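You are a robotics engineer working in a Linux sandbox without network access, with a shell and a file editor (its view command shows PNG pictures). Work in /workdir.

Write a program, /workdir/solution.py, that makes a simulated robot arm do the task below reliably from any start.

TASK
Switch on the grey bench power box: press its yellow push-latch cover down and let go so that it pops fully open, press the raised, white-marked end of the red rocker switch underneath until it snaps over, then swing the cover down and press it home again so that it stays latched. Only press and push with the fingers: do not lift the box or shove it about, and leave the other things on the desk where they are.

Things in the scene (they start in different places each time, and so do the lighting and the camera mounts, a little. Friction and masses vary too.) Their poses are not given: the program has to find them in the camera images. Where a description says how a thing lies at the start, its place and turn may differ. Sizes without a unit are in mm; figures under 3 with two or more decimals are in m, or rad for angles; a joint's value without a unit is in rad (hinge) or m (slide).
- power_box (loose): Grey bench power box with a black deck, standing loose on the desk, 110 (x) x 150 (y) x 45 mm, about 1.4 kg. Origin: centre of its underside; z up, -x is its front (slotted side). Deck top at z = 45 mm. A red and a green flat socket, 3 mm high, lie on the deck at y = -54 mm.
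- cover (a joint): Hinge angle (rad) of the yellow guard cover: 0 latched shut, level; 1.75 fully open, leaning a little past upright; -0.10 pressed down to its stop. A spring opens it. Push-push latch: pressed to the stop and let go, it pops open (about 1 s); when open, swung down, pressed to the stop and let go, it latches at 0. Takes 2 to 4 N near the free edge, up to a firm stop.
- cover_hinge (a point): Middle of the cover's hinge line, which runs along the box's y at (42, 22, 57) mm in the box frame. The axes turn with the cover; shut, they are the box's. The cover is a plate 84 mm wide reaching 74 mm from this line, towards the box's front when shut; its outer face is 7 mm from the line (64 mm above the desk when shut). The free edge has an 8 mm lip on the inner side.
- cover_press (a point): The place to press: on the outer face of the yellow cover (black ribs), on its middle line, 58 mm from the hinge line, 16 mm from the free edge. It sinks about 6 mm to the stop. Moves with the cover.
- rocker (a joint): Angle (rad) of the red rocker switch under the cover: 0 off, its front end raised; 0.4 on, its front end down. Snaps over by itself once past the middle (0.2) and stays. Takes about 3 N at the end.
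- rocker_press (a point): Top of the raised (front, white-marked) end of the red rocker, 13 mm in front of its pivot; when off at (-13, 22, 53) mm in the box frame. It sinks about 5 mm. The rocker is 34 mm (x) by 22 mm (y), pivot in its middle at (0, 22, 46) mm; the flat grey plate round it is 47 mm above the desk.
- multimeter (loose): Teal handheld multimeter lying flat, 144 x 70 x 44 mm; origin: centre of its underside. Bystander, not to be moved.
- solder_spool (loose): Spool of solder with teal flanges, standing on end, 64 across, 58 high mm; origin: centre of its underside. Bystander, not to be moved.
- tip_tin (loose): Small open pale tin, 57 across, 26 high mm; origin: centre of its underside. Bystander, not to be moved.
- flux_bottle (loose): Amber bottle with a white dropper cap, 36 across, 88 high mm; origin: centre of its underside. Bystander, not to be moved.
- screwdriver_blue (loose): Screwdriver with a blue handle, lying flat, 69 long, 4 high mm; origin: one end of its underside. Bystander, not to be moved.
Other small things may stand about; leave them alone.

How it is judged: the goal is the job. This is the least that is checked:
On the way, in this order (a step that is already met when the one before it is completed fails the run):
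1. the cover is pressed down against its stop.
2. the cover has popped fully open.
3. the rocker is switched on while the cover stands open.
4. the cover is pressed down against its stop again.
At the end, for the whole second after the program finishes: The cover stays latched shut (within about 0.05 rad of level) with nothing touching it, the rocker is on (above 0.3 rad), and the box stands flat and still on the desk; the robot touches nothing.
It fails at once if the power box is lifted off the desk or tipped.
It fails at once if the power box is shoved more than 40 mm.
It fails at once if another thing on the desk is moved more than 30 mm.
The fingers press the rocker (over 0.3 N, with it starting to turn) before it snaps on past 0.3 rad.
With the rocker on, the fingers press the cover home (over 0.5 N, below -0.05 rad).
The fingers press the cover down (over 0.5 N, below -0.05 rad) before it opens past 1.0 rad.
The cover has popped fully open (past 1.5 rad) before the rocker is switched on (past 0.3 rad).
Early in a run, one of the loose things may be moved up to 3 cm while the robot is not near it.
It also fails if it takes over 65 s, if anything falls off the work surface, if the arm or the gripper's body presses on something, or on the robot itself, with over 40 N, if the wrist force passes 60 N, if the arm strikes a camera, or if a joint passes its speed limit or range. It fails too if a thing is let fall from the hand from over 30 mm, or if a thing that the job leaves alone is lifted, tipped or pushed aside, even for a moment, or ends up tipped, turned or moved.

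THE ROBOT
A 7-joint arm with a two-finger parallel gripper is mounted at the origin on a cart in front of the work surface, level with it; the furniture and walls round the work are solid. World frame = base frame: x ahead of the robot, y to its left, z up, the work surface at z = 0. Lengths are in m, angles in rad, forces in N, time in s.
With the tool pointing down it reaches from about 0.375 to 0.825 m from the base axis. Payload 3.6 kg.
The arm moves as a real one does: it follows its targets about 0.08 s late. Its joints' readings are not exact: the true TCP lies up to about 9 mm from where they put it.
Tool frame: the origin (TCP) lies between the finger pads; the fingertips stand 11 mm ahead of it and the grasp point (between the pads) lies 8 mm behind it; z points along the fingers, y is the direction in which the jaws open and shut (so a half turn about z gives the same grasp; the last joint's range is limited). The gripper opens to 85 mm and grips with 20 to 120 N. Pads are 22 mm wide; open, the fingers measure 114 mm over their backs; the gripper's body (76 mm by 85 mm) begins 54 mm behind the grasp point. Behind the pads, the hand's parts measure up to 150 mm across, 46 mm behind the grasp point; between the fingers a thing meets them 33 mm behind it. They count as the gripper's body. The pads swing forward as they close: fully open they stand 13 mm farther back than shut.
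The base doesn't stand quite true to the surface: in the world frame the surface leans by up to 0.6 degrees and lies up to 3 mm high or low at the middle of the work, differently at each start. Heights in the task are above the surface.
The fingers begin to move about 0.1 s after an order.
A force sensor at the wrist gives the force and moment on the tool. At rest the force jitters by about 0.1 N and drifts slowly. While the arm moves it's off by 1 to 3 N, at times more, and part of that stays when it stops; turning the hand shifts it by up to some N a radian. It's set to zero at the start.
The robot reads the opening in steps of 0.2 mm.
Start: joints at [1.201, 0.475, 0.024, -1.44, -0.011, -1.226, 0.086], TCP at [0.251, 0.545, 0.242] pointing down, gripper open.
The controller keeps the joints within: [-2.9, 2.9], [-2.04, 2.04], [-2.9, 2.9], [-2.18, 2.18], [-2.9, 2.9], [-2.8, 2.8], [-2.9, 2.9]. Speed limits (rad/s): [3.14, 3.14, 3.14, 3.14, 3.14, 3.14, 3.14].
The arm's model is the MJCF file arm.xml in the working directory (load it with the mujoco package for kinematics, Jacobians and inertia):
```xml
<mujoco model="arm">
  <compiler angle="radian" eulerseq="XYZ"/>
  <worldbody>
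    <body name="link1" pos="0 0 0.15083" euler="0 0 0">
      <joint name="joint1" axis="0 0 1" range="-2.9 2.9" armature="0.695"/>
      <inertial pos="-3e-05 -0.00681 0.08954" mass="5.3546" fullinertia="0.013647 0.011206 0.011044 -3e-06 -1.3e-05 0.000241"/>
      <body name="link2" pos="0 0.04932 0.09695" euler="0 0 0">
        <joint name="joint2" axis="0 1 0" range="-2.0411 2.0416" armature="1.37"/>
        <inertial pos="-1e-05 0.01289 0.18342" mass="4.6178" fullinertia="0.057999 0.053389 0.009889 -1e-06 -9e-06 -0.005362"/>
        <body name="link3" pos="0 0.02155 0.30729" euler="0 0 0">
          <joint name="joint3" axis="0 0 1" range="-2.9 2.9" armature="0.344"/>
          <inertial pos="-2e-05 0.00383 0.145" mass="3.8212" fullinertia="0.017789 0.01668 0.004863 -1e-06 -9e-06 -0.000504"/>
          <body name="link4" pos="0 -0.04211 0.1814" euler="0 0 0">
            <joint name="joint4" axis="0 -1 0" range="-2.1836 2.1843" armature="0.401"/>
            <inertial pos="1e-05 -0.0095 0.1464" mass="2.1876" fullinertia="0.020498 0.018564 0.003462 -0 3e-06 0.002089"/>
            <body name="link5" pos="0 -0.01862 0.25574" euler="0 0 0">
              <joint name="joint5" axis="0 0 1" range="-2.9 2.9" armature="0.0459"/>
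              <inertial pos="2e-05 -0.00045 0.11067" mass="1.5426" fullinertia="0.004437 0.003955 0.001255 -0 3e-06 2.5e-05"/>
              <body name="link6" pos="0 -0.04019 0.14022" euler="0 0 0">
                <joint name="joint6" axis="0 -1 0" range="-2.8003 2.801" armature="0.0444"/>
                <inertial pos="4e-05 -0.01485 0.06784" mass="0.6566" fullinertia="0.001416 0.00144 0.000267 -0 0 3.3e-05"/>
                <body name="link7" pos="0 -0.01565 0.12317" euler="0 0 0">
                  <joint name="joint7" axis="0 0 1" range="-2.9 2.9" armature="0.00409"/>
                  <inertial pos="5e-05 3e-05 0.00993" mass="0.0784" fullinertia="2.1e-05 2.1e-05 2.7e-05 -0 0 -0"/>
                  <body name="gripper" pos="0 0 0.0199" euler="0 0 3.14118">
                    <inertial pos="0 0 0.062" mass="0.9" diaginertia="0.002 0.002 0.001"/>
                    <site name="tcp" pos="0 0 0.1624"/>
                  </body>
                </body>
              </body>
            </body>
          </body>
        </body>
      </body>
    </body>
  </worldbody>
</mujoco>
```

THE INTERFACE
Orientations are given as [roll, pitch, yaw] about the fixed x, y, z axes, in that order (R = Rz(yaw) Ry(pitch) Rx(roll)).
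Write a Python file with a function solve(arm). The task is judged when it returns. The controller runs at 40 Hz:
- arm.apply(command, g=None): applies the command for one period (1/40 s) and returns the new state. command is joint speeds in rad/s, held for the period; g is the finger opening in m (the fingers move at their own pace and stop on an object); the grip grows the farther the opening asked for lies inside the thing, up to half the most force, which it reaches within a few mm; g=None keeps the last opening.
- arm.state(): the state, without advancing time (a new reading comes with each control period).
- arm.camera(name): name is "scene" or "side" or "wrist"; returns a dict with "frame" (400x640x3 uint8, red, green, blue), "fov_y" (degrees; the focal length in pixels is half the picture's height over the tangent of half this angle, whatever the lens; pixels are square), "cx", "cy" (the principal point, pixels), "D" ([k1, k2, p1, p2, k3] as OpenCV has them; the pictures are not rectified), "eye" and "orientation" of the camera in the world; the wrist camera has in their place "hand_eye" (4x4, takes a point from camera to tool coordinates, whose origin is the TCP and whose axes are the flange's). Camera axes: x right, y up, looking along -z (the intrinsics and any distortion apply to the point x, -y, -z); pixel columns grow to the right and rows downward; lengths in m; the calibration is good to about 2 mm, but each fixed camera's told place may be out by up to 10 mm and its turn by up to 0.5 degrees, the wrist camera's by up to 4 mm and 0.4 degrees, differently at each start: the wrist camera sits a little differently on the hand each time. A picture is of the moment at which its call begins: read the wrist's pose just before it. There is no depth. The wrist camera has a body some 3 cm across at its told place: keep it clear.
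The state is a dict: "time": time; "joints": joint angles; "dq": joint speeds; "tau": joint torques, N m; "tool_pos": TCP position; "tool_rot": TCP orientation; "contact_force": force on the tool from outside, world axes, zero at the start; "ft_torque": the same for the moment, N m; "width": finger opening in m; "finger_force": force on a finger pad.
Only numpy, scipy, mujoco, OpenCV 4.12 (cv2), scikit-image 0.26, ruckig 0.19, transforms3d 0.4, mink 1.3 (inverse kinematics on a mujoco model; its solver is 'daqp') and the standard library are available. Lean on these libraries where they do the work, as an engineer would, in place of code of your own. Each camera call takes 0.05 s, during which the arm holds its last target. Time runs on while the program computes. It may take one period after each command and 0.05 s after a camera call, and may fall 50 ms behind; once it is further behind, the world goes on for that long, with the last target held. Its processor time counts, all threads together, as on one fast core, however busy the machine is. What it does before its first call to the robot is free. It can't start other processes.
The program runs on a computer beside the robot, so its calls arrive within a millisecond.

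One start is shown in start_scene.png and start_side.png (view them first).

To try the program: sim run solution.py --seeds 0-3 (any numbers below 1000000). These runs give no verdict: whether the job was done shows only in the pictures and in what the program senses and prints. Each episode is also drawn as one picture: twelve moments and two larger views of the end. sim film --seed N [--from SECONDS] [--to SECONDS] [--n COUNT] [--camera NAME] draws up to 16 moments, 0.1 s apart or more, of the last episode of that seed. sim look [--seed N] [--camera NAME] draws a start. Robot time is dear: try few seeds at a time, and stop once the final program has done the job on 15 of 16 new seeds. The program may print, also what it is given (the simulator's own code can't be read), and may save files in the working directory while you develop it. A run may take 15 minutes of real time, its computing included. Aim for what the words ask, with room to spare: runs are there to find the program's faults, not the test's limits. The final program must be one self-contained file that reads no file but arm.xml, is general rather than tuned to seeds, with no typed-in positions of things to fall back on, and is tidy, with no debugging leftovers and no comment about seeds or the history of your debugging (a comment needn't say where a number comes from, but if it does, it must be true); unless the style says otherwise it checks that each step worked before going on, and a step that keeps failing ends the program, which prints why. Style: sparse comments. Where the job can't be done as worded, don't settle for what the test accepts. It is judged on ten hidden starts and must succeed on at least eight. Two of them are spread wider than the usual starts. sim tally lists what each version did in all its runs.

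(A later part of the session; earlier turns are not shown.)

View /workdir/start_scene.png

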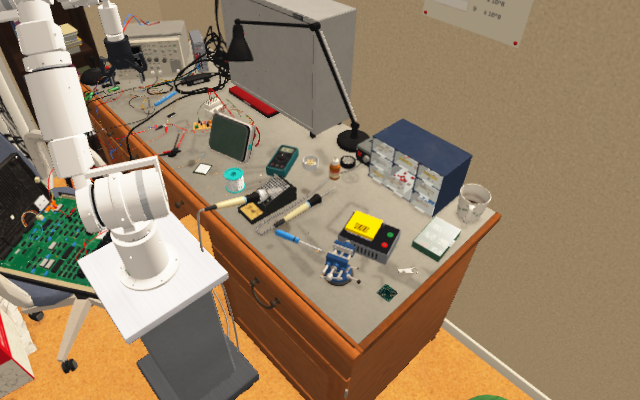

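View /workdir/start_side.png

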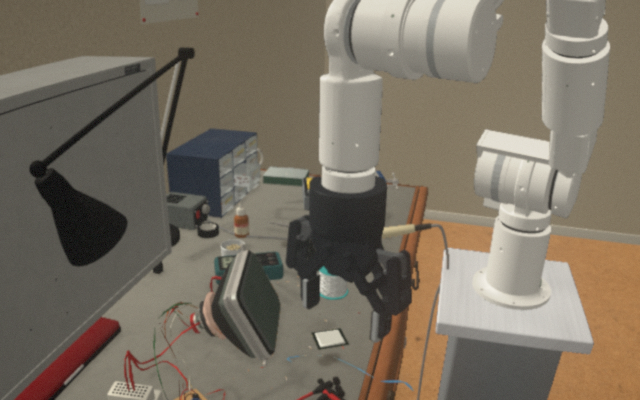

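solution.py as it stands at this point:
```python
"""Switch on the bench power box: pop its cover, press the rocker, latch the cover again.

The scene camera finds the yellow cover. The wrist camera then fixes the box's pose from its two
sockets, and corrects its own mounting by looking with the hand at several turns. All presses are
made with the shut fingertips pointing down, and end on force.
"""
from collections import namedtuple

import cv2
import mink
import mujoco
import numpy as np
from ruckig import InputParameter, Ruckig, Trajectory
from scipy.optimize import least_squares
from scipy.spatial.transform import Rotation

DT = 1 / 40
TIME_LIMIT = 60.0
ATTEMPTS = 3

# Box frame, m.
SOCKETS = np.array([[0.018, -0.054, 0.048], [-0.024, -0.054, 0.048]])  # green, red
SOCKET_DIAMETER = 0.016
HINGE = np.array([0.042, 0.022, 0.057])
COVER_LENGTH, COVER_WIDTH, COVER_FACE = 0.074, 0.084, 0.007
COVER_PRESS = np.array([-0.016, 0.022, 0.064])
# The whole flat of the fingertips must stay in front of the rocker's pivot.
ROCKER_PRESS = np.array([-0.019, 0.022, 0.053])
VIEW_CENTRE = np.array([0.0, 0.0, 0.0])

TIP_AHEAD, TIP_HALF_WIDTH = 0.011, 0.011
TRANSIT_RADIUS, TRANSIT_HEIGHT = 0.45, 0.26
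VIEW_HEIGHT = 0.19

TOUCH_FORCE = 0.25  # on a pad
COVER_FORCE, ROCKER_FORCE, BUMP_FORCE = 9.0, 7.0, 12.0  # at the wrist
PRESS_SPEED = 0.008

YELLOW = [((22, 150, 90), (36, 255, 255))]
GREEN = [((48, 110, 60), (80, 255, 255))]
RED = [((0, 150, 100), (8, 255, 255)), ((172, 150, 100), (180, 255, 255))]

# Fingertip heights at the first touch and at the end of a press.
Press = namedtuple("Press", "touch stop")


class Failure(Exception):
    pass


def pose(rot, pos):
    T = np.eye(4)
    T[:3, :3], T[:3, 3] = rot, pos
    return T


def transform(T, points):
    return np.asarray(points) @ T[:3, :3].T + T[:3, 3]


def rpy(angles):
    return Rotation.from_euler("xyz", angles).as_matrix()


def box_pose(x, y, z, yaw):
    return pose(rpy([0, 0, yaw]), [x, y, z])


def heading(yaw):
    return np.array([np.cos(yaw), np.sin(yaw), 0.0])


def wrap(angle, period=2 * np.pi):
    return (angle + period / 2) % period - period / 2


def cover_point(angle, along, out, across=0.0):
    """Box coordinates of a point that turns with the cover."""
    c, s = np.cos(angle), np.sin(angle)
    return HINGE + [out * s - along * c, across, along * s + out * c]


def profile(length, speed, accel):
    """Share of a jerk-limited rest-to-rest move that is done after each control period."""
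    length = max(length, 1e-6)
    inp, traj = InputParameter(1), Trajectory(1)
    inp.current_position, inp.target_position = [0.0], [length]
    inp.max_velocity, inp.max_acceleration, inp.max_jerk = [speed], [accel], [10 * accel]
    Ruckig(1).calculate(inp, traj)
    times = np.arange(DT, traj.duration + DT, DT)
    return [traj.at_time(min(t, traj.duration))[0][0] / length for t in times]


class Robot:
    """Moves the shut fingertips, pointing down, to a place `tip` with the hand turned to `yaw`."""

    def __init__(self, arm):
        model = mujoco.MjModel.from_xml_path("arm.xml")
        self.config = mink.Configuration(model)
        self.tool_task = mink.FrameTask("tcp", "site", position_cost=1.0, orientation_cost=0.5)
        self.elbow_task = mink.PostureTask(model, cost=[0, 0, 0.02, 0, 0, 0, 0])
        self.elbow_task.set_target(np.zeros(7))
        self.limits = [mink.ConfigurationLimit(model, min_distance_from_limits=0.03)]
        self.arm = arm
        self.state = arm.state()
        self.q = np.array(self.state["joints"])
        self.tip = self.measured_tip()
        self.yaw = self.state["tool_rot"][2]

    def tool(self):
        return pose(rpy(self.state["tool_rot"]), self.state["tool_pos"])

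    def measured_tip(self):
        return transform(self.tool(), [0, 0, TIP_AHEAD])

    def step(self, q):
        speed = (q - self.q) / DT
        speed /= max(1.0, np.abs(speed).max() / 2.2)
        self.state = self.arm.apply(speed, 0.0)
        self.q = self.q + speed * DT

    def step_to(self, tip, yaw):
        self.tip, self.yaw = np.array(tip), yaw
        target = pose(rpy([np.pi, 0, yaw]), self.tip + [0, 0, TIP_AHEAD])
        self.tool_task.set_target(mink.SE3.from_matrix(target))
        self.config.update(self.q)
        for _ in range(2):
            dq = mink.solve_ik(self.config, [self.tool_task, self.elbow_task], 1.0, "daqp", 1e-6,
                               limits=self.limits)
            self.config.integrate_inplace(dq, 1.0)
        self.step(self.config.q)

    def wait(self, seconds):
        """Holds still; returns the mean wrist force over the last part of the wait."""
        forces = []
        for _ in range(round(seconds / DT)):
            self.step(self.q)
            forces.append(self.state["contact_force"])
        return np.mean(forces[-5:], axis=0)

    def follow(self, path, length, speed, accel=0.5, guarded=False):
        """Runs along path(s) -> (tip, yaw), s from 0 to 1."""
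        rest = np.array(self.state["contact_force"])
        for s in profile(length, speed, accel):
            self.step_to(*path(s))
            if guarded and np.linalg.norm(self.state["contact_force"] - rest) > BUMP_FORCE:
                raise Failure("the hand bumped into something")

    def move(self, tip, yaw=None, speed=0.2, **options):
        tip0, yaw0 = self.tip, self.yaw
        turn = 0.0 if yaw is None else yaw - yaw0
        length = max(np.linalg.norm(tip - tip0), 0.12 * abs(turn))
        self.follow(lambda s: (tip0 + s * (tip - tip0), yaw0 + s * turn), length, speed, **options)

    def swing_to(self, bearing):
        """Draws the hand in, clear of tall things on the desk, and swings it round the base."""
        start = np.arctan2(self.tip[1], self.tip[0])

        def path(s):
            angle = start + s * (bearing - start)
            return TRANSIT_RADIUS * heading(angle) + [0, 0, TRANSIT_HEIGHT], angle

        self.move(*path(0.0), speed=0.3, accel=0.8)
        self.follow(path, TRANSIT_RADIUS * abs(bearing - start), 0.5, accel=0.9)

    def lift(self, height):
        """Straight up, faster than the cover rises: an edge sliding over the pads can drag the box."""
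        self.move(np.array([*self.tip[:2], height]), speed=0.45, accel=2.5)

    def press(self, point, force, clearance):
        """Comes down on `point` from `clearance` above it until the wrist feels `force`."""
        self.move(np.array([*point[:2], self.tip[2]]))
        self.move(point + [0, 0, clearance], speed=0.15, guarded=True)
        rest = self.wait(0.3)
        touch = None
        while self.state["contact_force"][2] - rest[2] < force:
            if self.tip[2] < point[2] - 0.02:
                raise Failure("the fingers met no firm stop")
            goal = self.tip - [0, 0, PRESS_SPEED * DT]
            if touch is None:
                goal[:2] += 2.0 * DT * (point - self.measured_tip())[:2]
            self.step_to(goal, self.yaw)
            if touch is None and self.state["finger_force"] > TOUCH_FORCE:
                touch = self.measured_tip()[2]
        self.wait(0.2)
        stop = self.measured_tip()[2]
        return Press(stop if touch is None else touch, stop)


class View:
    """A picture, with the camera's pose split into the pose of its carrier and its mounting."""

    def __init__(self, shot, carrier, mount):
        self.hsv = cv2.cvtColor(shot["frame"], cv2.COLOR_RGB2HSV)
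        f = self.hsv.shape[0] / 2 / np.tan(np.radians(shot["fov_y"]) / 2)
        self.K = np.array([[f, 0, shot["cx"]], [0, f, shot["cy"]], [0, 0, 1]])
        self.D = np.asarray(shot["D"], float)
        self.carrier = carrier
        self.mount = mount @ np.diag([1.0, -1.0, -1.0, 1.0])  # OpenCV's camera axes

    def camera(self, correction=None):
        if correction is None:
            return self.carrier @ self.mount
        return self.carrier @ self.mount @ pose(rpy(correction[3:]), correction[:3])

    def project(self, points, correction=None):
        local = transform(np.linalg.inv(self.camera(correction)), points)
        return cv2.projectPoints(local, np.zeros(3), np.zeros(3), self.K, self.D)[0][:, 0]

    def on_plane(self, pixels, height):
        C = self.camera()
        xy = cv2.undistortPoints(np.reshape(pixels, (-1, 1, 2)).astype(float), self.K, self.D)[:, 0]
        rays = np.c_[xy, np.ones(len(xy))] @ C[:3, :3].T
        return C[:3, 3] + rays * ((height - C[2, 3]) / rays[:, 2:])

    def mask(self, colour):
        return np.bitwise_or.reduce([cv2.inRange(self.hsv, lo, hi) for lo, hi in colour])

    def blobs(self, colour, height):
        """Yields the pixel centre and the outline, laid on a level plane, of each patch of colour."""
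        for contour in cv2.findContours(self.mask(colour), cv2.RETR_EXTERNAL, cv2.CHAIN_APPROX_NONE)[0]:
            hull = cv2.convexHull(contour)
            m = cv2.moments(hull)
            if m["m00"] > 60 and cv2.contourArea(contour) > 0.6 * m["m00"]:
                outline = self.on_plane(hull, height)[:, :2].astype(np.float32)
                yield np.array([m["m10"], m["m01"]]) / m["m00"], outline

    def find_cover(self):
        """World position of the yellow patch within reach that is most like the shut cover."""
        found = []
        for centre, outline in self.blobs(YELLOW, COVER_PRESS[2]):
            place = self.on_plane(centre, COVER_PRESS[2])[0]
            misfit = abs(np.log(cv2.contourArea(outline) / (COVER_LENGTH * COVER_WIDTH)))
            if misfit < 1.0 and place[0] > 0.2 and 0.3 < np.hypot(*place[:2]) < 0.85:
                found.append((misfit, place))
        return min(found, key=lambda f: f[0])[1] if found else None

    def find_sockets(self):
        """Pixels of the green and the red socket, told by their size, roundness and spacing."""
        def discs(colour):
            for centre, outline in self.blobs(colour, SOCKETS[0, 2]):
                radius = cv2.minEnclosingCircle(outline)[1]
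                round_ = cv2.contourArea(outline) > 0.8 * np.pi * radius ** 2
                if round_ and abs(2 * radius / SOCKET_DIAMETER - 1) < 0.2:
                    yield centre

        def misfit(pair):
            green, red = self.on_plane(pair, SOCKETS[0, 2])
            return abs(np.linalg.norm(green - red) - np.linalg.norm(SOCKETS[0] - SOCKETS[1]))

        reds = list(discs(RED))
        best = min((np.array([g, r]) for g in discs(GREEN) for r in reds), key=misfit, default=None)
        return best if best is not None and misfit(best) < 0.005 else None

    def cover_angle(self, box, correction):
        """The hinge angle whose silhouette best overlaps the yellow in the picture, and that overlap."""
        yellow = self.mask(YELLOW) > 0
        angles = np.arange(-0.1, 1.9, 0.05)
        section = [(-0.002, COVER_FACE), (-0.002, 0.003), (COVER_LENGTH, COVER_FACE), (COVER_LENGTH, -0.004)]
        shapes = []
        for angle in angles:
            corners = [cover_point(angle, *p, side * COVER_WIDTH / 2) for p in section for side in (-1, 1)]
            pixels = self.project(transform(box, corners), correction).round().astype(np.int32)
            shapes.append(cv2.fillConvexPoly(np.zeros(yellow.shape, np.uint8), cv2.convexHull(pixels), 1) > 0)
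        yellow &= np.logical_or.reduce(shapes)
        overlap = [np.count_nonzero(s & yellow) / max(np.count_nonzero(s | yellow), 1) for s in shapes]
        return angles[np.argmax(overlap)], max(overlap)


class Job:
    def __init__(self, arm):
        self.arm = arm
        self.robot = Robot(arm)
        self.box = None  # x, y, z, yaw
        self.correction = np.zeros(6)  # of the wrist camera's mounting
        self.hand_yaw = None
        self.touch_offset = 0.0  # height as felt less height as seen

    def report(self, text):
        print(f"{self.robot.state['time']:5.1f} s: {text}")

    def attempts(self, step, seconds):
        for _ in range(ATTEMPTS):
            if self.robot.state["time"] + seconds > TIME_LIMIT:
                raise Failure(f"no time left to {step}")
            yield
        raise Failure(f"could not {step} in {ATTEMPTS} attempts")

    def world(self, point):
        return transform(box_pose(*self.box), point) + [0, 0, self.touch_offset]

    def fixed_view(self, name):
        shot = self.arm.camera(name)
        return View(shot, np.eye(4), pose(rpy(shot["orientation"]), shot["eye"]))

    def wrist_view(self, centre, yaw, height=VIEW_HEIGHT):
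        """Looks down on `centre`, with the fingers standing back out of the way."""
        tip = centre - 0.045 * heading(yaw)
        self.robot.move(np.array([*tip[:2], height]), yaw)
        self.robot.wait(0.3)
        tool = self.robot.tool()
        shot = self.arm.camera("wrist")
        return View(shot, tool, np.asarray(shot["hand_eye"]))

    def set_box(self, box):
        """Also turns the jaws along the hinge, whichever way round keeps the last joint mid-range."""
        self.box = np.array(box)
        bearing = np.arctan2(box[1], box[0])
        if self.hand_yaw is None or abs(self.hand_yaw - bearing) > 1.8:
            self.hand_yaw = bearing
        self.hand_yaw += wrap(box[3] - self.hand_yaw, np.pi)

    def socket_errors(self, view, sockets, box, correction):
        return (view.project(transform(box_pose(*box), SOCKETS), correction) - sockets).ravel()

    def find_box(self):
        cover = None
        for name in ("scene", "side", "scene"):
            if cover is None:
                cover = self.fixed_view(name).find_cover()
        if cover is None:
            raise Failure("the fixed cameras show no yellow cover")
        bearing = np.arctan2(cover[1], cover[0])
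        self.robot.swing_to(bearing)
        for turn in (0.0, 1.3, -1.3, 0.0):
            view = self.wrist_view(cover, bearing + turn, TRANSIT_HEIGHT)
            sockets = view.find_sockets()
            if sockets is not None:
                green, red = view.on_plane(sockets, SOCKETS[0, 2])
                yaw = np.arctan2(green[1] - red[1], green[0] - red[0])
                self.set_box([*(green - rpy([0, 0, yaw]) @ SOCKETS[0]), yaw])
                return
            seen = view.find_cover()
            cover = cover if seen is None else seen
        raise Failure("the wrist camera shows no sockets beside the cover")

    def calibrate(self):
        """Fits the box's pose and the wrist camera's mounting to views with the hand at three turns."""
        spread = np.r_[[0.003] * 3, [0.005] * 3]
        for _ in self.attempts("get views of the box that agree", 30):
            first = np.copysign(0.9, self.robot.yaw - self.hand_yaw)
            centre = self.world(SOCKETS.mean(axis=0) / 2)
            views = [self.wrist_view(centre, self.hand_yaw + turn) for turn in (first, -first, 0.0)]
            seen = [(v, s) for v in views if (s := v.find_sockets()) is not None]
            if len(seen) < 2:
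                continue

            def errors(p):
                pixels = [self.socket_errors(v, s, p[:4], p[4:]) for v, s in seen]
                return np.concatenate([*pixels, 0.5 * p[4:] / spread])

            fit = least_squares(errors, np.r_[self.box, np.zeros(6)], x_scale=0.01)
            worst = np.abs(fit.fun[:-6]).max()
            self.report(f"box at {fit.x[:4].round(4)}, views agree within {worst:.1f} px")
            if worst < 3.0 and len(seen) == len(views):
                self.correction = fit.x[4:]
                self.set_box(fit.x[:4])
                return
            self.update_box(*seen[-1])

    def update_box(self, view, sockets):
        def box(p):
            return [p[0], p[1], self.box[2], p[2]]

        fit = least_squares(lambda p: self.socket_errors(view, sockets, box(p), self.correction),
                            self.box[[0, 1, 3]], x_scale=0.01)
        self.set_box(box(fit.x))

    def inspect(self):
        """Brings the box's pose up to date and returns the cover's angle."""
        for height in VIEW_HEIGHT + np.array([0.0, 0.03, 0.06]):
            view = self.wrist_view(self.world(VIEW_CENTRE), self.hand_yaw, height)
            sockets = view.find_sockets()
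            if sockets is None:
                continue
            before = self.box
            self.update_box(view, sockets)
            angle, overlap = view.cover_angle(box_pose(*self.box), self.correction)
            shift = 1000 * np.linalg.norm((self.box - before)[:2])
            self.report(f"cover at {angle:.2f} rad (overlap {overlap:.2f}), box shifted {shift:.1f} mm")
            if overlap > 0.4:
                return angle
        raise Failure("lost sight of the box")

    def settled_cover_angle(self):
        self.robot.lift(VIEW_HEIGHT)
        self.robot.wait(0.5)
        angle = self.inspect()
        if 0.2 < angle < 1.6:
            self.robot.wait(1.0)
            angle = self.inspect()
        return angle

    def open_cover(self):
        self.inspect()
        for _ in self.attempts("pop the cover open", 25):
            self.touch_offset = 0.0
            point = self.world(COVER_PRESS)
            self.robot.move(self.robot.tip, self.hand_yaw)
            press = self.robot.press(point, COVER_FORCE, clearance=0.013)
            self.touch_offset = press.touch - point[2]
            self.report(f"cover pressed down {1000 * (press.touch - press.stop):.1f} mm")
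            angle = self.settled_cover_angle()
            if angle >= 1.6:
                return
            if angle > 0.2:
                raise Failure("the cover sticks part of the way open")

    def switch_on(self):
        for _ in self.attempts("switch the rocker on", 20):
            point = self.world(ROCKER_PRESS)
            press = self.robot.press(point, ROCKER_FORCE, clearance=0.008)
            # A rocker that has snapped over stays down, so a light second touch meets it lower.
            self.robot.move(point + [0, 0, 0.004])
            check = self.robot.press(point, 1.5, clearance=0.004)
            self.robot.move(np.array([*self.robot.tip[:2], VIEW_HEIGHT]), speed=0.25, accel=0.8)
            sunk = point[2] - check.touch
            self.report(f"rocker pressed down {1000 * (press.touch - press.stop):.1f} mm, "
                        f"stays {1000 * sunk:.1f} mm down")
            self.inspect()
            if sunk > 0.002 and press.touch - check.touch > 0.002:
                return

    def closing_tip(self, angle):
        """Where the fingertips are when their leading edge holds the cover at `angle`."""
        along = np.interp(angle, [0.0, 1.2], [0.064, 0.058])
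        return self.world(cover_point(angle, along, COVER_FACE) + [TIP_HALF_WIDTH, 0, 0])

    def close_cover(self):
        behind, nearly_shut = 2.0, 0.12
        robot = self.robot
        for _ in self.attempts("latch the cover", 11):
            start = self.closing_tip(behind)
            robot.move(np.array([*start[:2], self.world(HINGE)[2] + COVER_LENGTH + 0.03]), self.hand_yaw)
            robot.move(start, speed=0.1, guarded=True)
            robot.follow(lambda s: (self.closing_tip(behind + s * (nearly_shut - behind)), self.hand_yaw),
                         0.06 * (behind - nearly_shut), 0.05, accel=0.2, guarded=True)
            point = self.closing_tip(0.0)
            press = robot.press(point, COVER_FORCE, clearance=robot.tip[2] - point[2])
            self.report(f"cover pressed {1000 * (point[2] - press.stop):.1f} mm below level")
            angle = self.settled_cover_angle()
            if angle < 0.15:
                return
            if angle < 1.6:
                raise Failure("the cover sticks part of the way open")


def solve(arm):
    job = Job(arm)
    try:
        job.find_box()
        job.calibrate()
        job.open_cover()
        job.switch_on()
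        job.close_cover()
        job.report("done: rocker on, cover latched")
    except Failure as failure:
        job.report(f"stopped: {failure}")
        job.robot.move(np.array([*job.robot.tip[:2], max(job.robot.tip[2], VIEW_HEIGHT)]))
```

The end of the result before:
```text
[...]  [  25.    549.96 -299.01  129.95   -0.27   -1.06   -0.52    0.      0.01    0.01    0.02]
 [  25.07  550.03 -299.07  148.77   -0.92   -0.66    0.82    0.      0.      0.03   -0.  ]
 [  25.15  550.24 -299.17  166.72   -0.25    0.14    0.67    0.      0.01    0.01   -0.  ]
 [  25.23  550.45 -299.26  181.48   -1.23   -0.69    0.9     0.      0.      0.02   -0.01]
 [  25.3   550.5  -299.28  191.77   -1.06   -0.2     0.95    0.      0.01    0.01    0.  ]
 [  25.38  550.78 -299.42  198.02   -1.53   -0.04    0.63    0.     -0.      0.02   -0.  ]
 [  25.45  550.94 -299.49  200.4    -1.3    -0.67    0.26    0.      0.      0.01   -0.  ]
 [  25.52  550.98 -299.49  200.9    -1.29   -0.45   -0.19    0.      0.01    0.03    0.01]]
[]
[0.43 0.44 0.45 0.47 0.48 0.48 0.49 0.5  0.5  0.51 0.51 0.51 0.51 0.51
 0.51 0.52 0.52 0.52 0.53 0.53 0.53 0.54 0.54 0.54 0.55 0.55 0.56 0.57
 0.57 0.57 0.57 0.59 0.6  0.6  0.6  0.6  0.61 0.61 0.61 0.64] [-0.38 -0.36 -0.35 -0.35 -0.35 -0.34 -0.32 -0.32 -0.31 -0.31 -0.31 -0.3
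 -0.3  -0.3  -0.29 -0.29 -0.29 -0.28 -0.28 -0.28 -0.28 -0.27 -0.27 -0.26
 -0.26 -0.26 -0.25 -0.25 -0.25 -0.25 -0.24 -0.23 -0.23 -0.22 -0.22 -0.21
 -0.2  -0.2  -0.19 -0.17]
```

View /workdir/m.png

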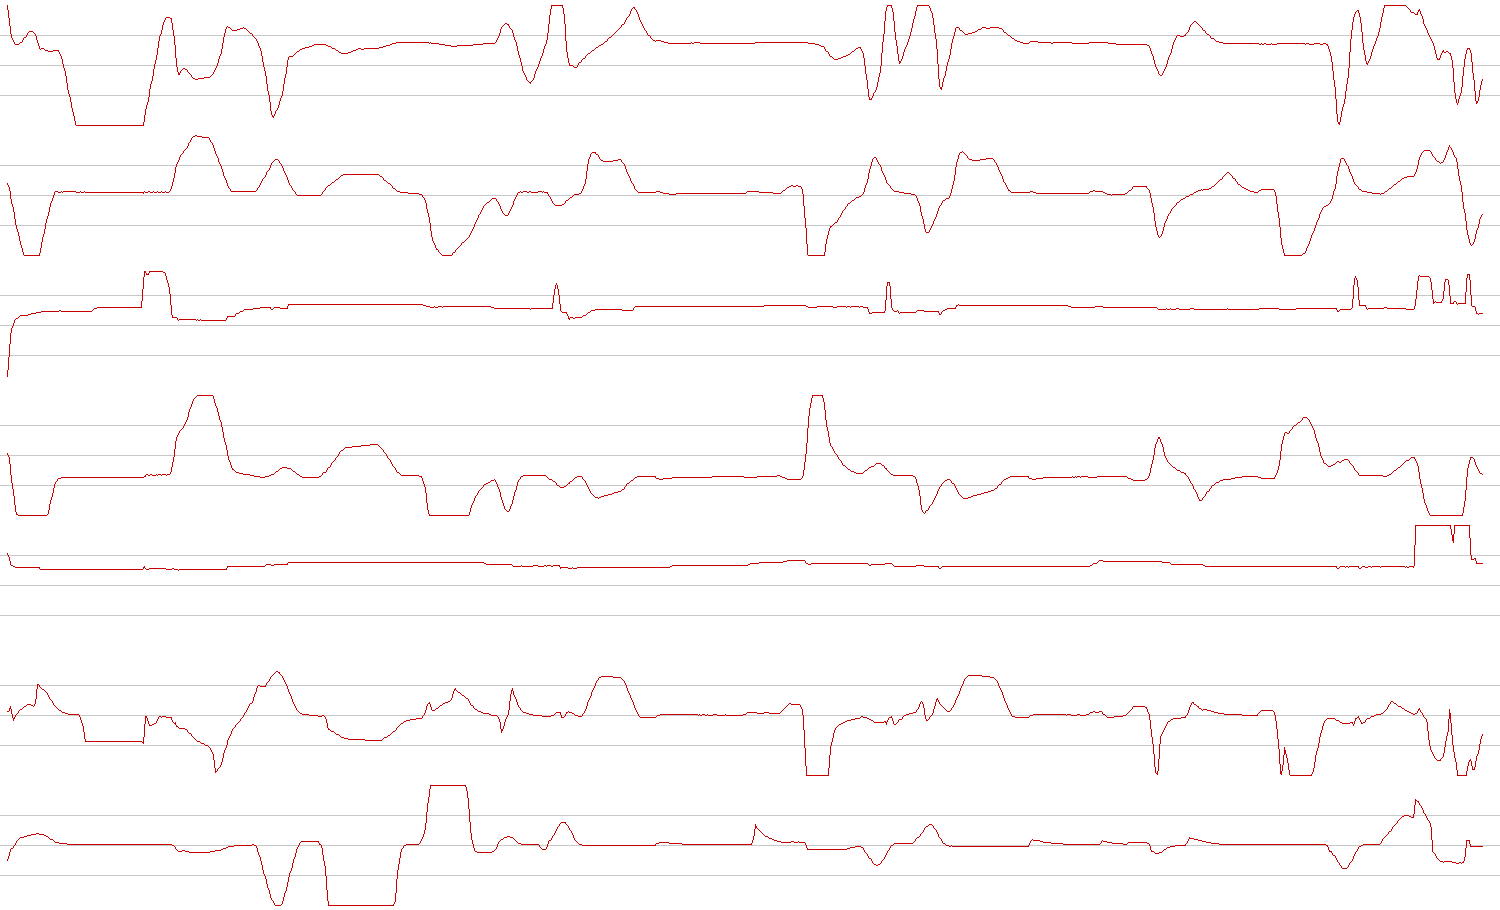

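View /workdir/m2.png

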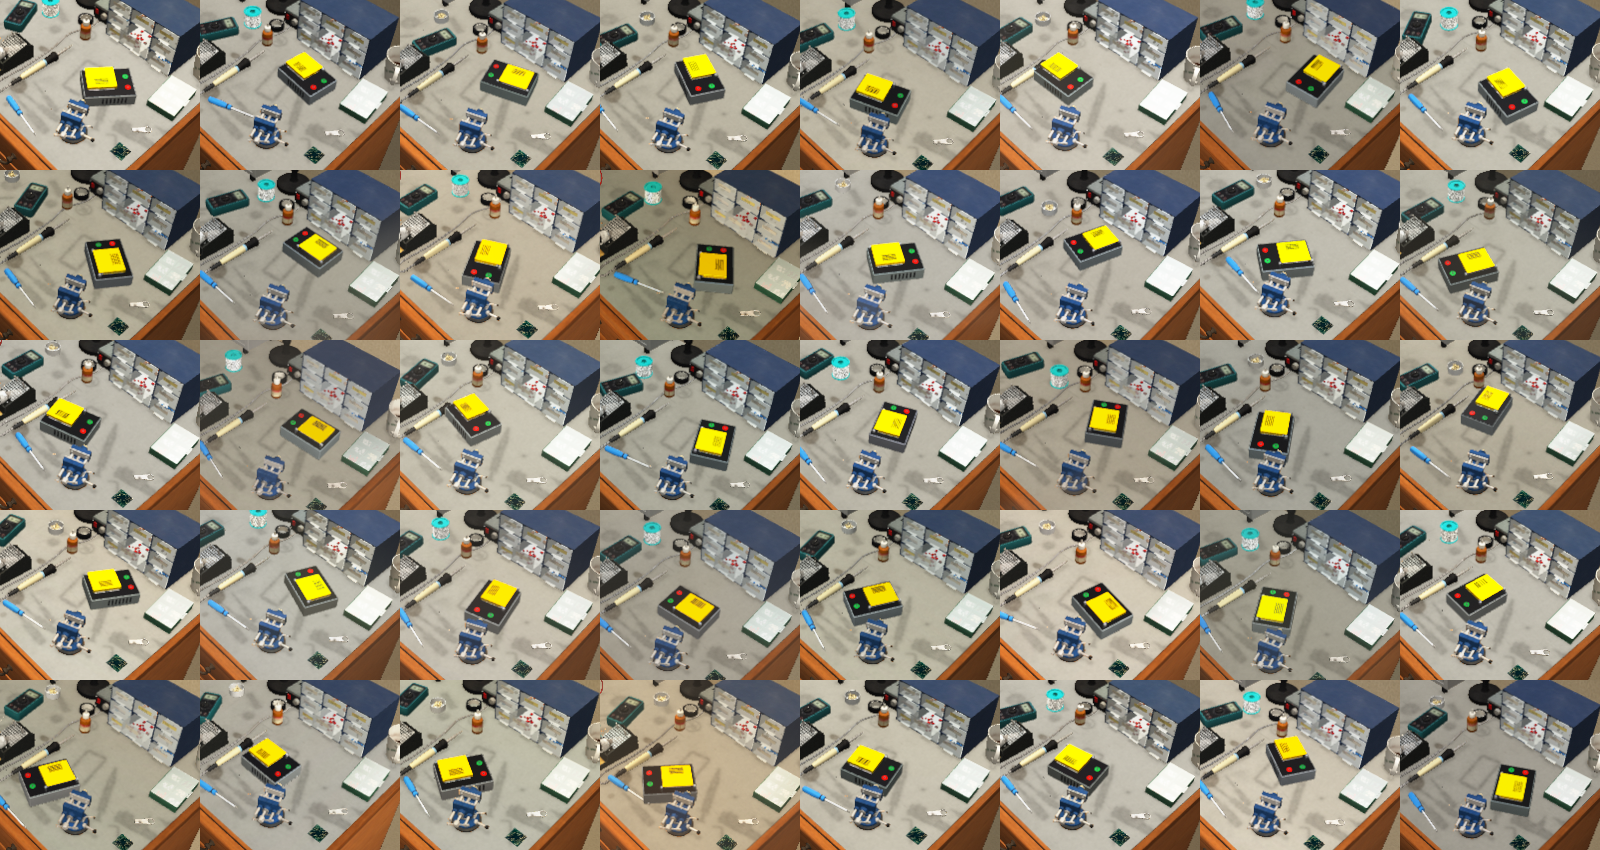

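```bash
cd /workdir; python - <<'E'
import pickle,cv2,numpy as np
from solution import *
d=pickle.load(open('data/probe.pkl','rb'));c=d['scene']
v=View(c,np.eye(4),pose(rpy(c['orientation']),c['eye']))
z=lambda p:np.array(p)/4+[180-.375,100-.375]
for b,t in (((1030,467),(1072,308)),((775,305),(788,145))):
    B=v.on_plane(z(b),0)[0];hs=np.arange(.1,.2,.001);e=[np.linalg.norm(v.project([B+[0,0,h]])[0]-z(t)) for h in hs];print(B,hs[np.argmin(e)],min(e))
B=v.on_plane(z((645,712)),0.005)[0];print(B,[ (h,(v.project([B+[0,0,h]])[0]-[180,100])*4) for h in (.06,.08,.1,.12)])
for i,l in enumerate(open('looks.txt')):
    im=cv2.imread(l.split()[-1]);c['frame']=im[:,:,::-1].copy();v=View(c,np.eye(4),pose(rpy(c['orientation']),c['eye']));p=v.find_cover()
    u=v.project([p])[0].astype(int);print(100+i,p[:2].round(2),np.median(v.hsv[u[1]-6:u[1]+6,u[0]-6:u[0]+6].reshape(-1,3),0),end=' | ')
E
```

```text
[ 0.73875428 -0.41002181  0.        ] 0.16100000000000006 0.2825687738708764
[ 0.73474974 -0.1500035   0.        ] 0.16400000000000006 0.9002721790669426
[ 0.36412246 -0.37268588  0.005     ] [(0.06, array([646.00441741, 655.68932115])), (0.08, array([646.88142016, 636.39137844])), (0.1, array([647.78075637, 616.54546555])), (0.12, array([648.70321256, 596.12959195]))]
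100 [ 0.57 -0.29] [ 30. 255. 255.] | 101 [ 0.61 -0.26] [ 29.  255.  252.5] | 102 [ 0.6  -0.31] [ 30. 255. 255.] | 103 [ 0.6  -0.25] [ 30. 255. 254.] | 104 [ 0.48 -0.26] [ 28. 255. 252.] | 105 [ 0.51 -0.17] [ 30. 255. 255.] | 106 [ 0.64 -0.3 ] [ 27. 255. 245.] | 107 [ 0.56 -0.31] [ 30. 255. 255.] | 108 [ 0.55 -0.34] [ 28. 255. 252.] | 109 [ 0.61 -0.32] [ 29. 255. 251.] | 110 [ 0.53 -0.28] [ 29. 255. 255.] | 111 [ 0.54 -0.35] [ 24. 255. 234.] | 112 [ 0.52 -0.28] [ 30. 255. 254.] | 113 [ 0.6  -0.25] [ 30. 255. 254.] | 114 [ 0.54 -0.28] [ 30. 255. 254.] | 115 [ 0.48 -0.27] [ 29.5 255.  253. ] | 116 [ 0.51 -0.2 ] [ 29. 255. 253.] | 117 [ 0.57 -0.35] [ 26. 255. 240.] | 118 [ 0.54 -0.19] [ 29. 255. 255.] | 119 [ 0.52 -0.36] [ 30. 255. 253.] | 120 [ 0.53 -0.28] [ 30. 255. 254.] | 121 [ 0.57 -0.3 ] [ 28. 255. 251.] | 122 [ 0.5  -0.25] [ 28. 255. 251.] | 123 [ 0.61 -0.21] [ 29. 255. 254.] | 124 [ 0.6  -0.27] [ 30. 255. 255.] | 125 [ 0.59 -0.31] [ 30. 255. 254.] | 126 [ 0.55 -0.3 ] [ 28. 255. 254.] | 127 [ 0.5  -0.32] [ 27. 255. 250.] | 128 [ 0.51 -0.26] [ 28. 255. 246.] | 129 [ 0.52 -0.35] [ 28. 255. 254.] | 130 [ 0.45 -0.29] [ 30. 255. 248.] | 131 [ 0.53 -0.25] [ 30. 255. 254.] | 132 [ 0.43 -0.24] [ 28. 255. 253.] | 133 [ 0.51 -0.2 ] [ 28. 255. 253.] | 134 [ 0.44 -0.22] [ 28. 255. 254.] | 135 [ 0.47 -0.29] [ 29. 255. 254.] | 136 [ 0.49 -0.22] [ 28.5 255.  252. ] | 137 [ 0.51 -0.23] [ 30. 255. 254.] | 138 [ 0.57 -0.23] [ 28. 255. 254.] | 139 [ 0.51 -0.38] [ 29. 255. 250.] |
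```

```bash
cd /workdir; python - <<'E'
s=open('solution.py').read()
def rep(a,b):
    global s
    assert s.count(a)==1,a
    s=s.replace(a,b)
rep('''made with the shut fingertips pointing down, and end on force.
''','''made with the shut fingertips pointing down, and end on force.

The cover collides beyond its visible edge, as if a thin flange, 50 mm wide, stood 120 mm from the
hinge; with the cover open it spans x = 32 to 86 mm at z = 170 to 181 mm in the box frame. The
heights and paths near the cover allow for it.
''')
rep('''ROCKER_PRESS = np.array([-0.019, 0.022, 0.053])
VIEW_CENTRE = np.array([0.0, 0.0, 0.0])
''','''ROCKER_PRESS = np.array([-0.020, 0.022, 0.053])
ROCKER_TURN = 0.5  # of the hand, to take the wrist camera aside from the flange
# (x, z) of the fingers' leading edge: in behind the flange, then down behind the cover's face.
CLOSING_ENTRY = [(0.096, 0.163), (0.068, 0.163), (0.066, 0.123)]
''')
rep("VIEW_HEIGHT = 0.19\n","VIEW_HEIGHT = 0.205\n")
rep("COVER_FORCE, ROCKER_FORCE, BUMP_FORCE = 9.0, 7.0, 12.0","COVER_FORCE, ROCKER_FORCE, BUMP_FORCE = 9.0, 7.0, 7.0")
rep("((22, 150, 90), (36, 255, 255))","((18, 170, 80), (36, 255, 255))")
rep('''    def follow(self''','''    def settle(self):
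        """Waits for rest and takes the arm's readings as its target, so that no offset is left."""
        force = self.wait(0.6)
        self.q, self.tip = np.array(self.state["joints"]), self.measured_tip()
        self.yaw += wrap(self.state["tool_rot"][2] - self.yaw)
        return force

    def follow(self''')
a=s.index("    def lift(self");b=s.index("        touch = None\n")
s=s[:a]+'''    def rise(self):
        self.move(np.array([*self.tip[:2], max(self.tip[2], VIEW_HEIGHT)]), speed=0.25, accel=0.8)

    def approach(self, tip, yaw):
        """Goes across at the present height, then straight down."""
        self.move(np.array([*tip[:2], self.tip[2]]), yaw)
        self.move(tip, speed=0.12, guarded=True)

    def press(self, point, force):
        """Creeps down on `point` until the wrist feels `force`."""
        rest = self.wait(0.3)
'''+s[b:]
rep('''        force = self.wait(0.6)
''','''        self.wait(0.7)
''')
rep('''self.yaw)
        return force
''','''self.yaw)
''')
rep("self.world(VIEW_CENTRE)","self.box[:3]")
a=s.index("    def settled_cover_angle");b=s.index("def solve(arm)")
s=s[:a]+'''    def release_cover(self):
        """Lets go and returns the angle at which the cover comes to rest."""
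        # The hand must outrun the rising cover, whose edge would catch on it and drag the box.
        away = self.robot.tip + 0.025 * heading(self.box[3])
        self.robot.move(np.array([*away[:2], VIEW_HEIGHT]), speed=0.45, accel=2.5)
        self.robot.wait(0.6)
        angle = self.inspect()
        if SHUT < angle < OPEN:
            self.robot.wait(1.0)
            angle = self.inspect()
        if SHUT < angle < OPEN:
            raise Failure("the cover sticks part of the way open")
        return angle

    def open_cover(self):
        self.inspect()
        for _ in self.attempts("pop the cover open", 28):
            point = self.world(COVER_PRESS)
            self.robot.approach(point + [0, 0, 0.014], self.hand_yaw)
            self.robot.settle()
            press = self.robot.press(point, COVER_FORCE)
            self.touch_offset += press.touch - point[2]
            self.report(f"cover pressed down {1000 * (press.touch - press.stop):.1f} mm")
            if self.release_cover() >= OPEN:
                return

    def switch_on(self):
        raised = -np.inf
        for _ in self.attempts("switch the rocker on", 21):
            point = self.world(ROCKER_PRESS)
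            self.robot.approach(point + [0, 0, 0.008], self.hand_yaw + ROCKER_TURN)
            raised = max(raised, self.robot.press(point, ROCKER_FORCE).touch)
            # A rocker that has snapped over stays down, so a light second touch meets it lower.
            self.robot.move(point + [0, 0, 0.003])
            sunk = raised - self.robot.press(point, 1.5).touch
            self.robot.rise()
            self.report(f"rocker stays {1000 * sunk:.1f} mm down")
            if self.inspect() < OPEN:
                raise Failure("the cover no longer stands open")
            if sunk > 0.003:
                return

    def closing_path(self):
        """Fingertip places from behind the open cover, round the hinge, to just short of shut."""
        entry = [[x, HINGE[1], z] for x, z in CLOSING_ENTRY]
        arc = [cover_point(angle, np.interp(angle, [0.3, 1.1], [0.063, 0.067]), COVER_FACE)
               for angle in np.linspace(1.45, 0.12, 20)]
        return self.world(np.vstack([entry, arc]) + [TIP_HALF_WIDTH, 0, 0])

    def close_cover(self):
        for _ in self.attempts("latch the cover", 13):
            path = self.closing_path()
            self.robot.approach(path[0], self.hand_yaw)
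            self.robot.wait(0.2)
            self.robot.move(path[1], speed=0.04, guarded=True)
            self.robot.move(path[2], speed=0.05, guarded=True)
            self.robot.trace(path[2:], speed=0.05)
            level = self.world(COVER_PRESS)[2]
            press = self.robot.press(np.array([*path[-1, :2], level]), COVER_FORCE)
            self.report(f"cover pressed {1000 * (level - press.stop):.1f} mm below level")
            if self.release_cover() <= SHUT:
                return


'''+s[b:]
rep('''    def swing_to(''','''    def trace(self, points, speed):
        """Runs through `points` without stopping."""
        distance = np.r_[0.0, np.cumsum(np.linalg.norm(np.diff(points, axis=0), axis=1))]
        curve = make_interp_spline(distance / distance[-1], points, k=1)
        self.follow(lambda s: (curve(s), self.yaw), distance[-1], speed, accel=0.2, guarded=True)

    def swing_to(''')
rep("from scipy.optimize","from scipy.interpolate import make_interp_spline\nfrom scipy.optimize")
rep("job.robot.move(np.array([*job.robot.tip[:2], max(job.robot.tip[2], VIEW_HEIGHT)]))","job.robot.rise()")
rep("COVER_PRESS = np","SHUT, OPEN = 0.12, 1.58  # bounds on the cover's angle as seen, rad\nCOVER_PRESS = np")
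open('solution.py','w').write(s)
E
cat solution.py wrap.txt > dev.py; sim run dev.py --seeds 101-102
```

```text
seed 101: ran (33.7 s)
  peaks (forces smoothed over 0.04 s; joint_speed as a share of its limit): {'wrist_N': 16.04, 'joint_speed': 0.57}
  printed:
      9.3 s: box at [ 0.5968 -0.3    -0.0024 -0.1002], views agree within 0.1 px
     10.2 s: cover at 0.05 rad (overlap 0.99), box shifted 0.4 mm
     16.5 s: cover pressed down 5.9 mm
     18.8 s: cover at 1.75 rad (overlap 0.90), box shifted 0.1 mm
     26.8 s: rocker stays 6.0 mm down
     27.9 s: cover at 1.75 rad (overlap 0.90), box shifted 0.1 mm
     31.7 s: stopped: the hand bumped into something
    log 47292
seed 102: ran (33.37 s)
  peaks (forces smoothed over 0.04 s; joint_speed as a share of its limit): {'wrist_N': 16.72, 'joint_speed': 0.57}
  printed:
      9.5 s: box at [ 0.5931 -0.2967 -0.0081 -2.7797], views agree within 0.1 px
     10.4 s: cover at 0.00 rad (overlap 0.99), box shifted 0.1 mm
     16.5 s: cover pressed down 5.9 mm
     18.8 s: cover at 1.75 rad (overlap 0.94), box shifted 0.1 mm
     26.8 s: rocker stays 6.0 mm down
     28.0 s: cover at 1.75 rad (overlap 0.93), box shifted 0.1 mm
     31.4 s: stopped: the hand bumped into something
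    log 58766
seed 101 drawn, picture: /workdir/pics/film_9_101.png
seed 102 drawn, picture: /workdir/pics/film_9_102.png
2 run
```

```bash
cd /workdir; cat > lb.py <<'E'
import pickle,sys,numpy as np
from solution import *
np.set_printoptions(precision=2,suppress=True,linewidth=160,threshold=100000)
log,shots=pickle.load(open(f'data/run_{sys.argv[1]}.pkl','rb'))
a,b=map(float,sys.argv[2:4]);k=int(sys.argv[4]);B=box_pose(*map(float,sys.argv[5:9]));Bi=np.linalg.inv(B)
A=np.array([[s['time'],*(1000*transform(Bi,s['tool_pos']-[0,0,.011])),*(Bi[:3,:3]@s['contact_force']),s['finger_force'],*(Bi[:3,:3]@s['ft_torque'])] for c,s in log])
print(A[(A[:,0]>a)&(A[:,0]<b)][::k])
E
python lb.py 47292 29.6 32.2 2 0.5968 -0.3 -0.0024 -0.1002; python lb.py 58766 29.6 31.9 2  0.5931 -0.2967 -0.0081 -2.7797
```

```text
[[ 29.62 107.76  19.91 187.07   2.55   0.29  -0.25   0.     0.01   0.04   0.03]
 [ 29.68 107.28  19.24 180.67   2.67   0.02   0.11   0.     0.     0.05   0.04]
 [ 29.73 107.08  19.41 174.74   2.8   -0.88   0.43   0.    -0.01   0.04   0.02]
 [ 29.77 107.09  20.06 169.78   2.77   0.12  -0.26   0.     0.01   0.04   0.03]
 [ 29.82 107.13  20.55 166.15   2.62  -0.15  -0.9    0.     0.01   0.05   0.03]
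 [ 29.88 107.19  20.9  163.86   2.59  -0.08  -0.71   0.     0.01   0.05   0.02]
 [ 29.93 107.27  21.09 162.81   2.17  -0.33  -0.22   0.     0.01   0.07   0.04]
 [ 29.98 107.39  21.2  162.63   2.14  -0.24  -0.12   0.    -0.     0.04   0.03]
 [ 30.02 107.51  21.36 162.63   2.26  -0.16   0.04   0.    -0.     0.05   0.04]
 [ 30.07 107.55  21.54 162.58   2.5   -0.4    0.14   0.     0.01   0.05   0.03]
 [ 30.12 107.59  21.74 162.56   2.32  -0.28   0.12   0.     0.01   0.06   0.05]
 [ 30.18 107.62  21.92 162.53   2.29  -0.22   0.19   0.     0.01   0.03   0.03]
 [ 30.23 107.56  22.05 162.41   2.24  -0.4    0.3    0.     0.01   0.03   0.04]
 [ 30.27 107.16  22.19 161.63   2.49  -0.86   0.66   0.     0.02   0.03   0.01]
 [ 30.32 105.79  22.49 159.59   2.51  -0.37  -0.55   0.     0.01   0.03   0.05]
 [ 30.38 103.74  22.87 158.15   2.38  -0.25  -0.88   0.     0.     0.04   0.05]
 [ 30.43 101.89  23.12 158.27   2.26  -0.14  -0.49   0.     0.01   0.05   0.03]
 [ 30.48 100.15  23.36 159.03   2.08  -0.5    0.02   0.05   0.01   0.03   0.03]
 [ 30.52  98.47  23.54 159.84   2.88  -0.54  -0.72   0.35  -0.07  -0.08   0.04]
 [ 30.57  96.56  23.56 160.53   3.26  -0.6   -0.46   0.43  -0.08  -0.09   0.04]
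 [ 30.62  94.62  23.44 161.18   3.13   0.06   0.64   0.37  -0.03  -0.1    0.04]
 [ 30.68  92.63  23.31 161.7    3.03  -0.26   0.84   0.39  -0.02  -0.11   0.02]
 [ 30.73  90.62  23.15 162.08   2.95  -0.09   0.47   0.44  -0.04  -0.11   0.04]
 [ 30.77  88.57  22.95 162.34   3.26  -0.85   0.62   0.47  -0.06  -0.12   0.04]
 [ 30.82  86.5   22.75 162.52   3.51  -0.55   1.02   0.49  -0.06  -0.12   0.02]
 [ 30.88  84.41  22.53 162.61   3.21  -0.9    0.65   0.49  -0.07  -0.11   0.03]
 [ 30.93  82.36  22.26 162.68   3.32  -0.94   0.61   0.46  -0.06  -0.1    0.02]
 [ 30.98  80.66  21.93 162.78   3.1   -0.86   0.44   0.37  -0.02  -0.07   0.02]
 [ 31.02  79.7   21.63 162.83   2.55  -0.78   0.23   0.34  -0.02  -0.07   0.04]
 [ 31.07  79.51  21.75 162.79   3.01  -0.42   0.37   0.43  -0.04  -0.07   0.03]
 [ 31.12  79.5   21.76 162.69   3.17  -0.57   0.82   0.44  -0.06  -0.08   0.04]
 [ 31.18  79.5   21.67 162.4    3.29  -0.51   0.54   0.44  -0.08  -0.06   0.03]
 [ 31.23  79.57  21.69 161.68   3.23  -0.7    0.49   0.53  -0.09  -0.1    0.03]
 [ 31.27  79.54  21.68 160.47   3.18  -0.49   0.63   0.52  -0.09  -0.08   0.05]
 [ 31.32  79.48  21.69 159.05   2.61  -0.87   0.9    0.54  -0.09  -0.09   0.04]
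 [ 31.38  79.47  21.7  157.53   2.75  -0.67   0.93   0.52  -0.09  -0.08   0.03]
 [ 31.43  79.37  21.58 155.25   2.27  -0.7    1.06   0.53  -0.09  -0.1    0.02]
 [ 31.48  79.15  21.61 152.3    2.69  -0.76   0.88   0.54  -0.1   -0.09   0.03]
 [ 31.52  78.94  21.67 149.2    3.17  -1.59   1.73   0.55  -0.08  -0.09   0.03]
 [ 31.57  78.74  21.7  146.1    3.19  -1.33   1.27   0.55  -0.09  -0.08   0.03]
 [ 31.62  78.57  21.76 143.09   3.15  -1.39   0.92   0.56  -0.1   -0.06   0.04]
 [ 31.68  79.09  21.65 140.91   6.36  -0.53  11.64   0.42   0.1   -0.37   0.  ]
 [ 31.73  80.3   21.75 140.39   6.67  -0.8   17.54   0.33   0.09  -0.47  -0.01]
 [ 31.77  80.8   21.87 140.19   6.38  -1.75  15.77   0.3   -0.06  -0.43   0.01]
 [ 31.82  80.82  21.88 140.21   5.76  -1.92  13.48   0.3   -0.15  -0.38   0.01]
 [ 31.88  80.13  21.86 140.31   6.16  -2.24  13.94   0.33  -0.14  -0.41   0.01]
 [ 31.93  78.35  22.   140.78   4.44  -3.55   4.38   0.48  -0.37  -0.2    0.04]
 [ 31.98  75.95  22.66 142.34   2.52   0.2   -3.61   0.36   0.06  -0.04   0.02]
 [ 32.02  74.86  21.74 148.38   1.96  -1.56  -2.5    0.35  -0.11  -0.02   0.04]
 [ 32.08  75.59  22.42 157.81   1.87  -1.95  -1.48   0.44  -0.13  -0.06   0.04]
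 [ 32.12  76.22  22.97 168.09   2.86  -0.77   0.05   0.43  -0.1   -0.06   0.03]
 [ 32.17  76.61  23.23 178.03   1.46   0.58   0.7    0.     0.01   0.03   0.03]]
[[ 29.62 106.72  21.09 166.26  -0.2   -0.27  -0.18   0.    -0.02  -0.02  -0.  ]
 [ 29.68 106.85  21.33 166.03  -0.2   -0.32  -0.25   0.     0.01   0.     0.01]
 [ 29.73 106.96  21.52 166.05  -0.18  -0.2    0.07   0.     0.    -0.01  -0.01]
 [ 29.77 107.06  21.6  166.04  -0.14  -0.15  -0.08   0.    -0.02  -0.01  -0.  ]
 [ 29.82 107.14  21.67 166.06  -0.27  -0.24  -0.     0.    -0.     0.01  -0.01]
 [ 29.88 107.19  21.69 166.04  -0.37  -0.15  -0.11   0.     0.01  -0.    -0.01]
 [ 29.93 107.22  21.71 166.06  -0.25  -0.18  -0.07   0.    -0.02   0.     0.  ]
 [ 29.98 107.23  21.7  165.84  -0.26  -0.26  -0.01   0.    -0.    -0.    -0.  ]
 [ 30.02 107.26  21.59 165.09  -0.21   0.2    0.12   0.     0.    -0.02  -0.01]
 [ 30.07 106.73  21.65 164.41  -0.26  -0.47  -0.53   0.    -0.01  -0.01   0.01]
 [ 30.12 105.46  22.23 164.47   0.06  -0.39  -0.21   0.    -0.    -0.02  -0.01]
 [ 30.18 103.81  22.86 164.73  -0.41   0.08   0.18   0.     0.01   0.     0.01]
 [ 30.23 101.94  23.31 164.98   0.06   0.01  -0.38   0.     0.01  -0.01   0.01]
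 [ 30.27  99.88  23.57 165.17  -0.57   0.3   -0.07   0.     0.02   0.01  -0.01]
 [ 30.32  97.86  23.54 165.31   0.77  -0.65   0.69   0.56  -0.09  -0.18  -0.  ]
 [ 30.38  95.39  23.31 165.45   1.55  -0.76   0.55   0.59  -0.09  -0.21  -0.01]
 [ 30.43  92.6   22.99 165.58   0.79  -0.92   0.49   0.63  -0.09  -0.21   0.  ]
 [ 30.48  89.96  22.75 165.7    1.19  -0.4    0.71   0.62  -0.03  -0.19  -0.02]
 [ 30.52  87.41  22.55 165.78   1.21  -0.55   0.4    0.57   0.    -0.19  -0.01]
 [ 30.57  84.99  22.36 165.83   0.88  -0.24   0.88   0.55   0.    -0.18  -0.02]
 [ 30.62  82.7   22.21 165.85   1.18  -0.13   0.69   0.51   0.05  -0.18  -0.02]
 [ 30.68  80.83  22.03 165.84   0.7    0.14   0.75   0.49   0.05  -0.15  -0.02]
 [ 30.73  79.57  21.77 165.82   0.28   0.17   0.43   0.42   0.07  -0.11  -0.01]
 [ 30.77  78.89  21.47 165.81   0.45   0.31   0.09   0.38   0.09  -0.12  -0.02]
 [ 30.82  78.64  21.3  165.78   0.54   0.24   0.21   0.38   0.07  -0.13  -0.01]
 [ 30.88  78.67  21.29 165.59   0.89  -0.01   0.74   0.41   0.    -0.14  -0.01]
 [ 30.93  78.55  21.55 164.89   1.1   -0.85   0.62   0.43  -0.08  -0.17  -0.02]
 [ 30.98  77.84  22.54 163.63   0.29  -0.29   1.03   0.47  -0.01  -0.13  -0.01]
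 [ 31.02  77.65  22.92 161.45  -0.13  -0.4    0.87   0.46  -0.03  -0.13  -0.02]
 [ 31.07  77.85  22.8  158.62   0.58  -0.74   0.75   0.44  -0.04  -0.14  -0.02]
 [ 31.12  78.08  22.68 155.76   0.52  -0.91   0.48   0.43  -0.    -0.14  -0.02]
 [ 31.18  78.32  22.63 152.98   1.1   -0.25   0.88   0.43  -0.01  -0.13  -0.03]
 [ 31.23  78.56  22.64 150.29   0.49  -0.47   0.82   0.44  -0.01  -0.12  -0.  ]
 [ 31.27  78.79  22.7  147.65   1.26   0.18   1.19   0.45   0.01  -0.15  -0.04]
 [ 31.32  78.73  22.6  145.04   0.42  -0.48   0.85   0.45  -0.03  -0.12  -0.01]
 [ 31.38  79.02  23.25 143.44   3.19  -2.49  14.04   0.68  -0.27  -0.39  -0.01]
 [ 31.43  79.45  23.97 142.96   4.52  -3.88  18.13   0.57  -0.33  -0.49  -0.02]
 [ 31.48  79.39  24.23 142.86   3.78  -2.75  15.14   0.49  -0.23  -0.46  -0.  ]
 [ 31.52  79.29  24.1  142.86   2.99  -1.94  14.42   0.49  -0.13  -0.38  -0.01]
 [ 31.57  79.97  23.06 142.96   1.69   1.63   1.94   0.54   0.19  -0.23   0.  ]
 [ 31.62  79.96  20.07 144.1    1.21  -2.05  -1.79   0.27  -0.18  -0.23   0.  ]
 [ 31.68  79.67  19.15 149.91  -0.06  -0.6   -2.28   0.37  -0.1   -0.08  -0.01]
 [ 31.73  78.83  19.13 158.86   0.74   0.28  -1.6    0.4   -0.11  -0.1    0.  ]
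 [ 31.77  78.01  19.03 168.89   1.46  -0.03  -0.81   0.2   -0.07  -0.09  -0.01]
 [ 31.82  77.12  18.95 179.2   -0.6   -1.25   0.36   0.07  -0.03  -0.03   0.02]
 [ 31.88  76.09  18.89 188.79  -0.46  -0.25  -0.03   0.     0.01   0.    -0.  ]]
```

```bash
cd /workdir; python - <<'E'
s=open('solution.py').read()
def rep(a,b):
    global s
    assert s.count(a)==1,a
    s=s.replace(a,b)
rep('''# (x, z) of the fingers' leading edge: in behind the flange, then down behind the cover's face.
CLOSING_ENTRY = [(0.096, 0.163), (0.068, 0.163), (0.066, 0.123)]
''','''# Where the fingers' leading edge starts the closing: behind the flange, and at such a height that
# the flange meets the flat of the fingers between the pads and the knuckles.
CLOSING_START = np.array([0.097, 0.022, 0.120])
''')
rep('''        entry = [[x, HINGE[1], z] for x, z in CLOSING_ENTRY]
''','')
rep("np.vstack([entry, arc])","np.vstack([CLOSING_START, arc])")
rep('''            self.robot.approach(path[0], self.hand_yaw)
            self.robot.wait(0.2)
            self.robot.move(path[1], speed=0.04, guarded=True)
            self.robot.move(path[2], speed=0.05, guarded=True)
            self.robot.trace(path[2:], speed=0.05)
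''','''            self.robot.approach(path[0], self.hand_yaw, speed=0.05)
            self.robot.wait(0.2)
            self.robot.trace(path, speed=0.045)
''')
rep("def approach(self, tip, yaw):","def approach(self, tip, yaw, speed=0.12):")
rep("self.move(tip, speed=0.12, guarded=True)","self.move(tip, speed=speed, guarded=True)")
open('solution.py','w').write(s)
E
cat solution.py wrap.txt > dev.py; sim run dev.py --seeds 101-102
```

```text
seed 101: ran (40.88 s)
  peaks (forces smoothed over 0.04 s; joint_speed as a share of its limit): {'wrist_N': 15.72, 'joint_speed': 0.57}
  printed:
      9.3 s: box at [ 0.5968 -0.3    -0.0024 -0.1002], views agree within 0.1 px
     10.2 s: cover at 0.05 rad (overlap 0.99), box shifted 0.4 mm
     16.5 s: cover pressed down 5.9 mm
     18.8 s: cover at 1.75 rad (overlap 0.90), box shifted 0.1 mm
     26.8 s: rocker stays 6.0 mm down
     27.9 s: cover at 1.75 rad (overlap 0.90), box shifted 0.1 mm
     37.1 s: cover pressed 5.1 mm below level
     39.5 s: cover at 0.00 rad (overlap 0.98), box shifted 0.2 mm
     39.5 s: done: rocker on, cover latched
    log 47292
seed 102: ran (40.45 s)
  peaks (forces smoothed over 0.04 s; joint_speed as a share of its limit): {'wrist_N': 13.48, 'joint_speed': 0.57}
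  printed:
      9.5 s: box at [ 0.5931 -0.2967 -0.0081 -2.7797], views agree within 0.1 px
     10.4 s: cover at 0.00 rad (overlap 0.99), box shifted 0.1 mm
     16.5 s: cover pressed down 5.9 mm
     18.8 s: cover at 1.75 rad (overlap 0.94), box shifted 0.1 mm
     26.8 s: rocker stays 6.0 mm down
     28.0 s: cover at 1.75 rad (overlap 0.93), box shifted 0.1 mm
     36.9 s: cover pressed 5.2 mm below level
     39.1 s: cover at 0.00 rad (overlap 0.99), box shifted 0.1 mm
     39.1 s: done: rocker on, cover latched
    log 58766
seed 101 drawn, picture: /workdir/pics/film_11_101.png
seed 102 drawn, picture: /workdir/pics/film_11_102.png
2 run
```

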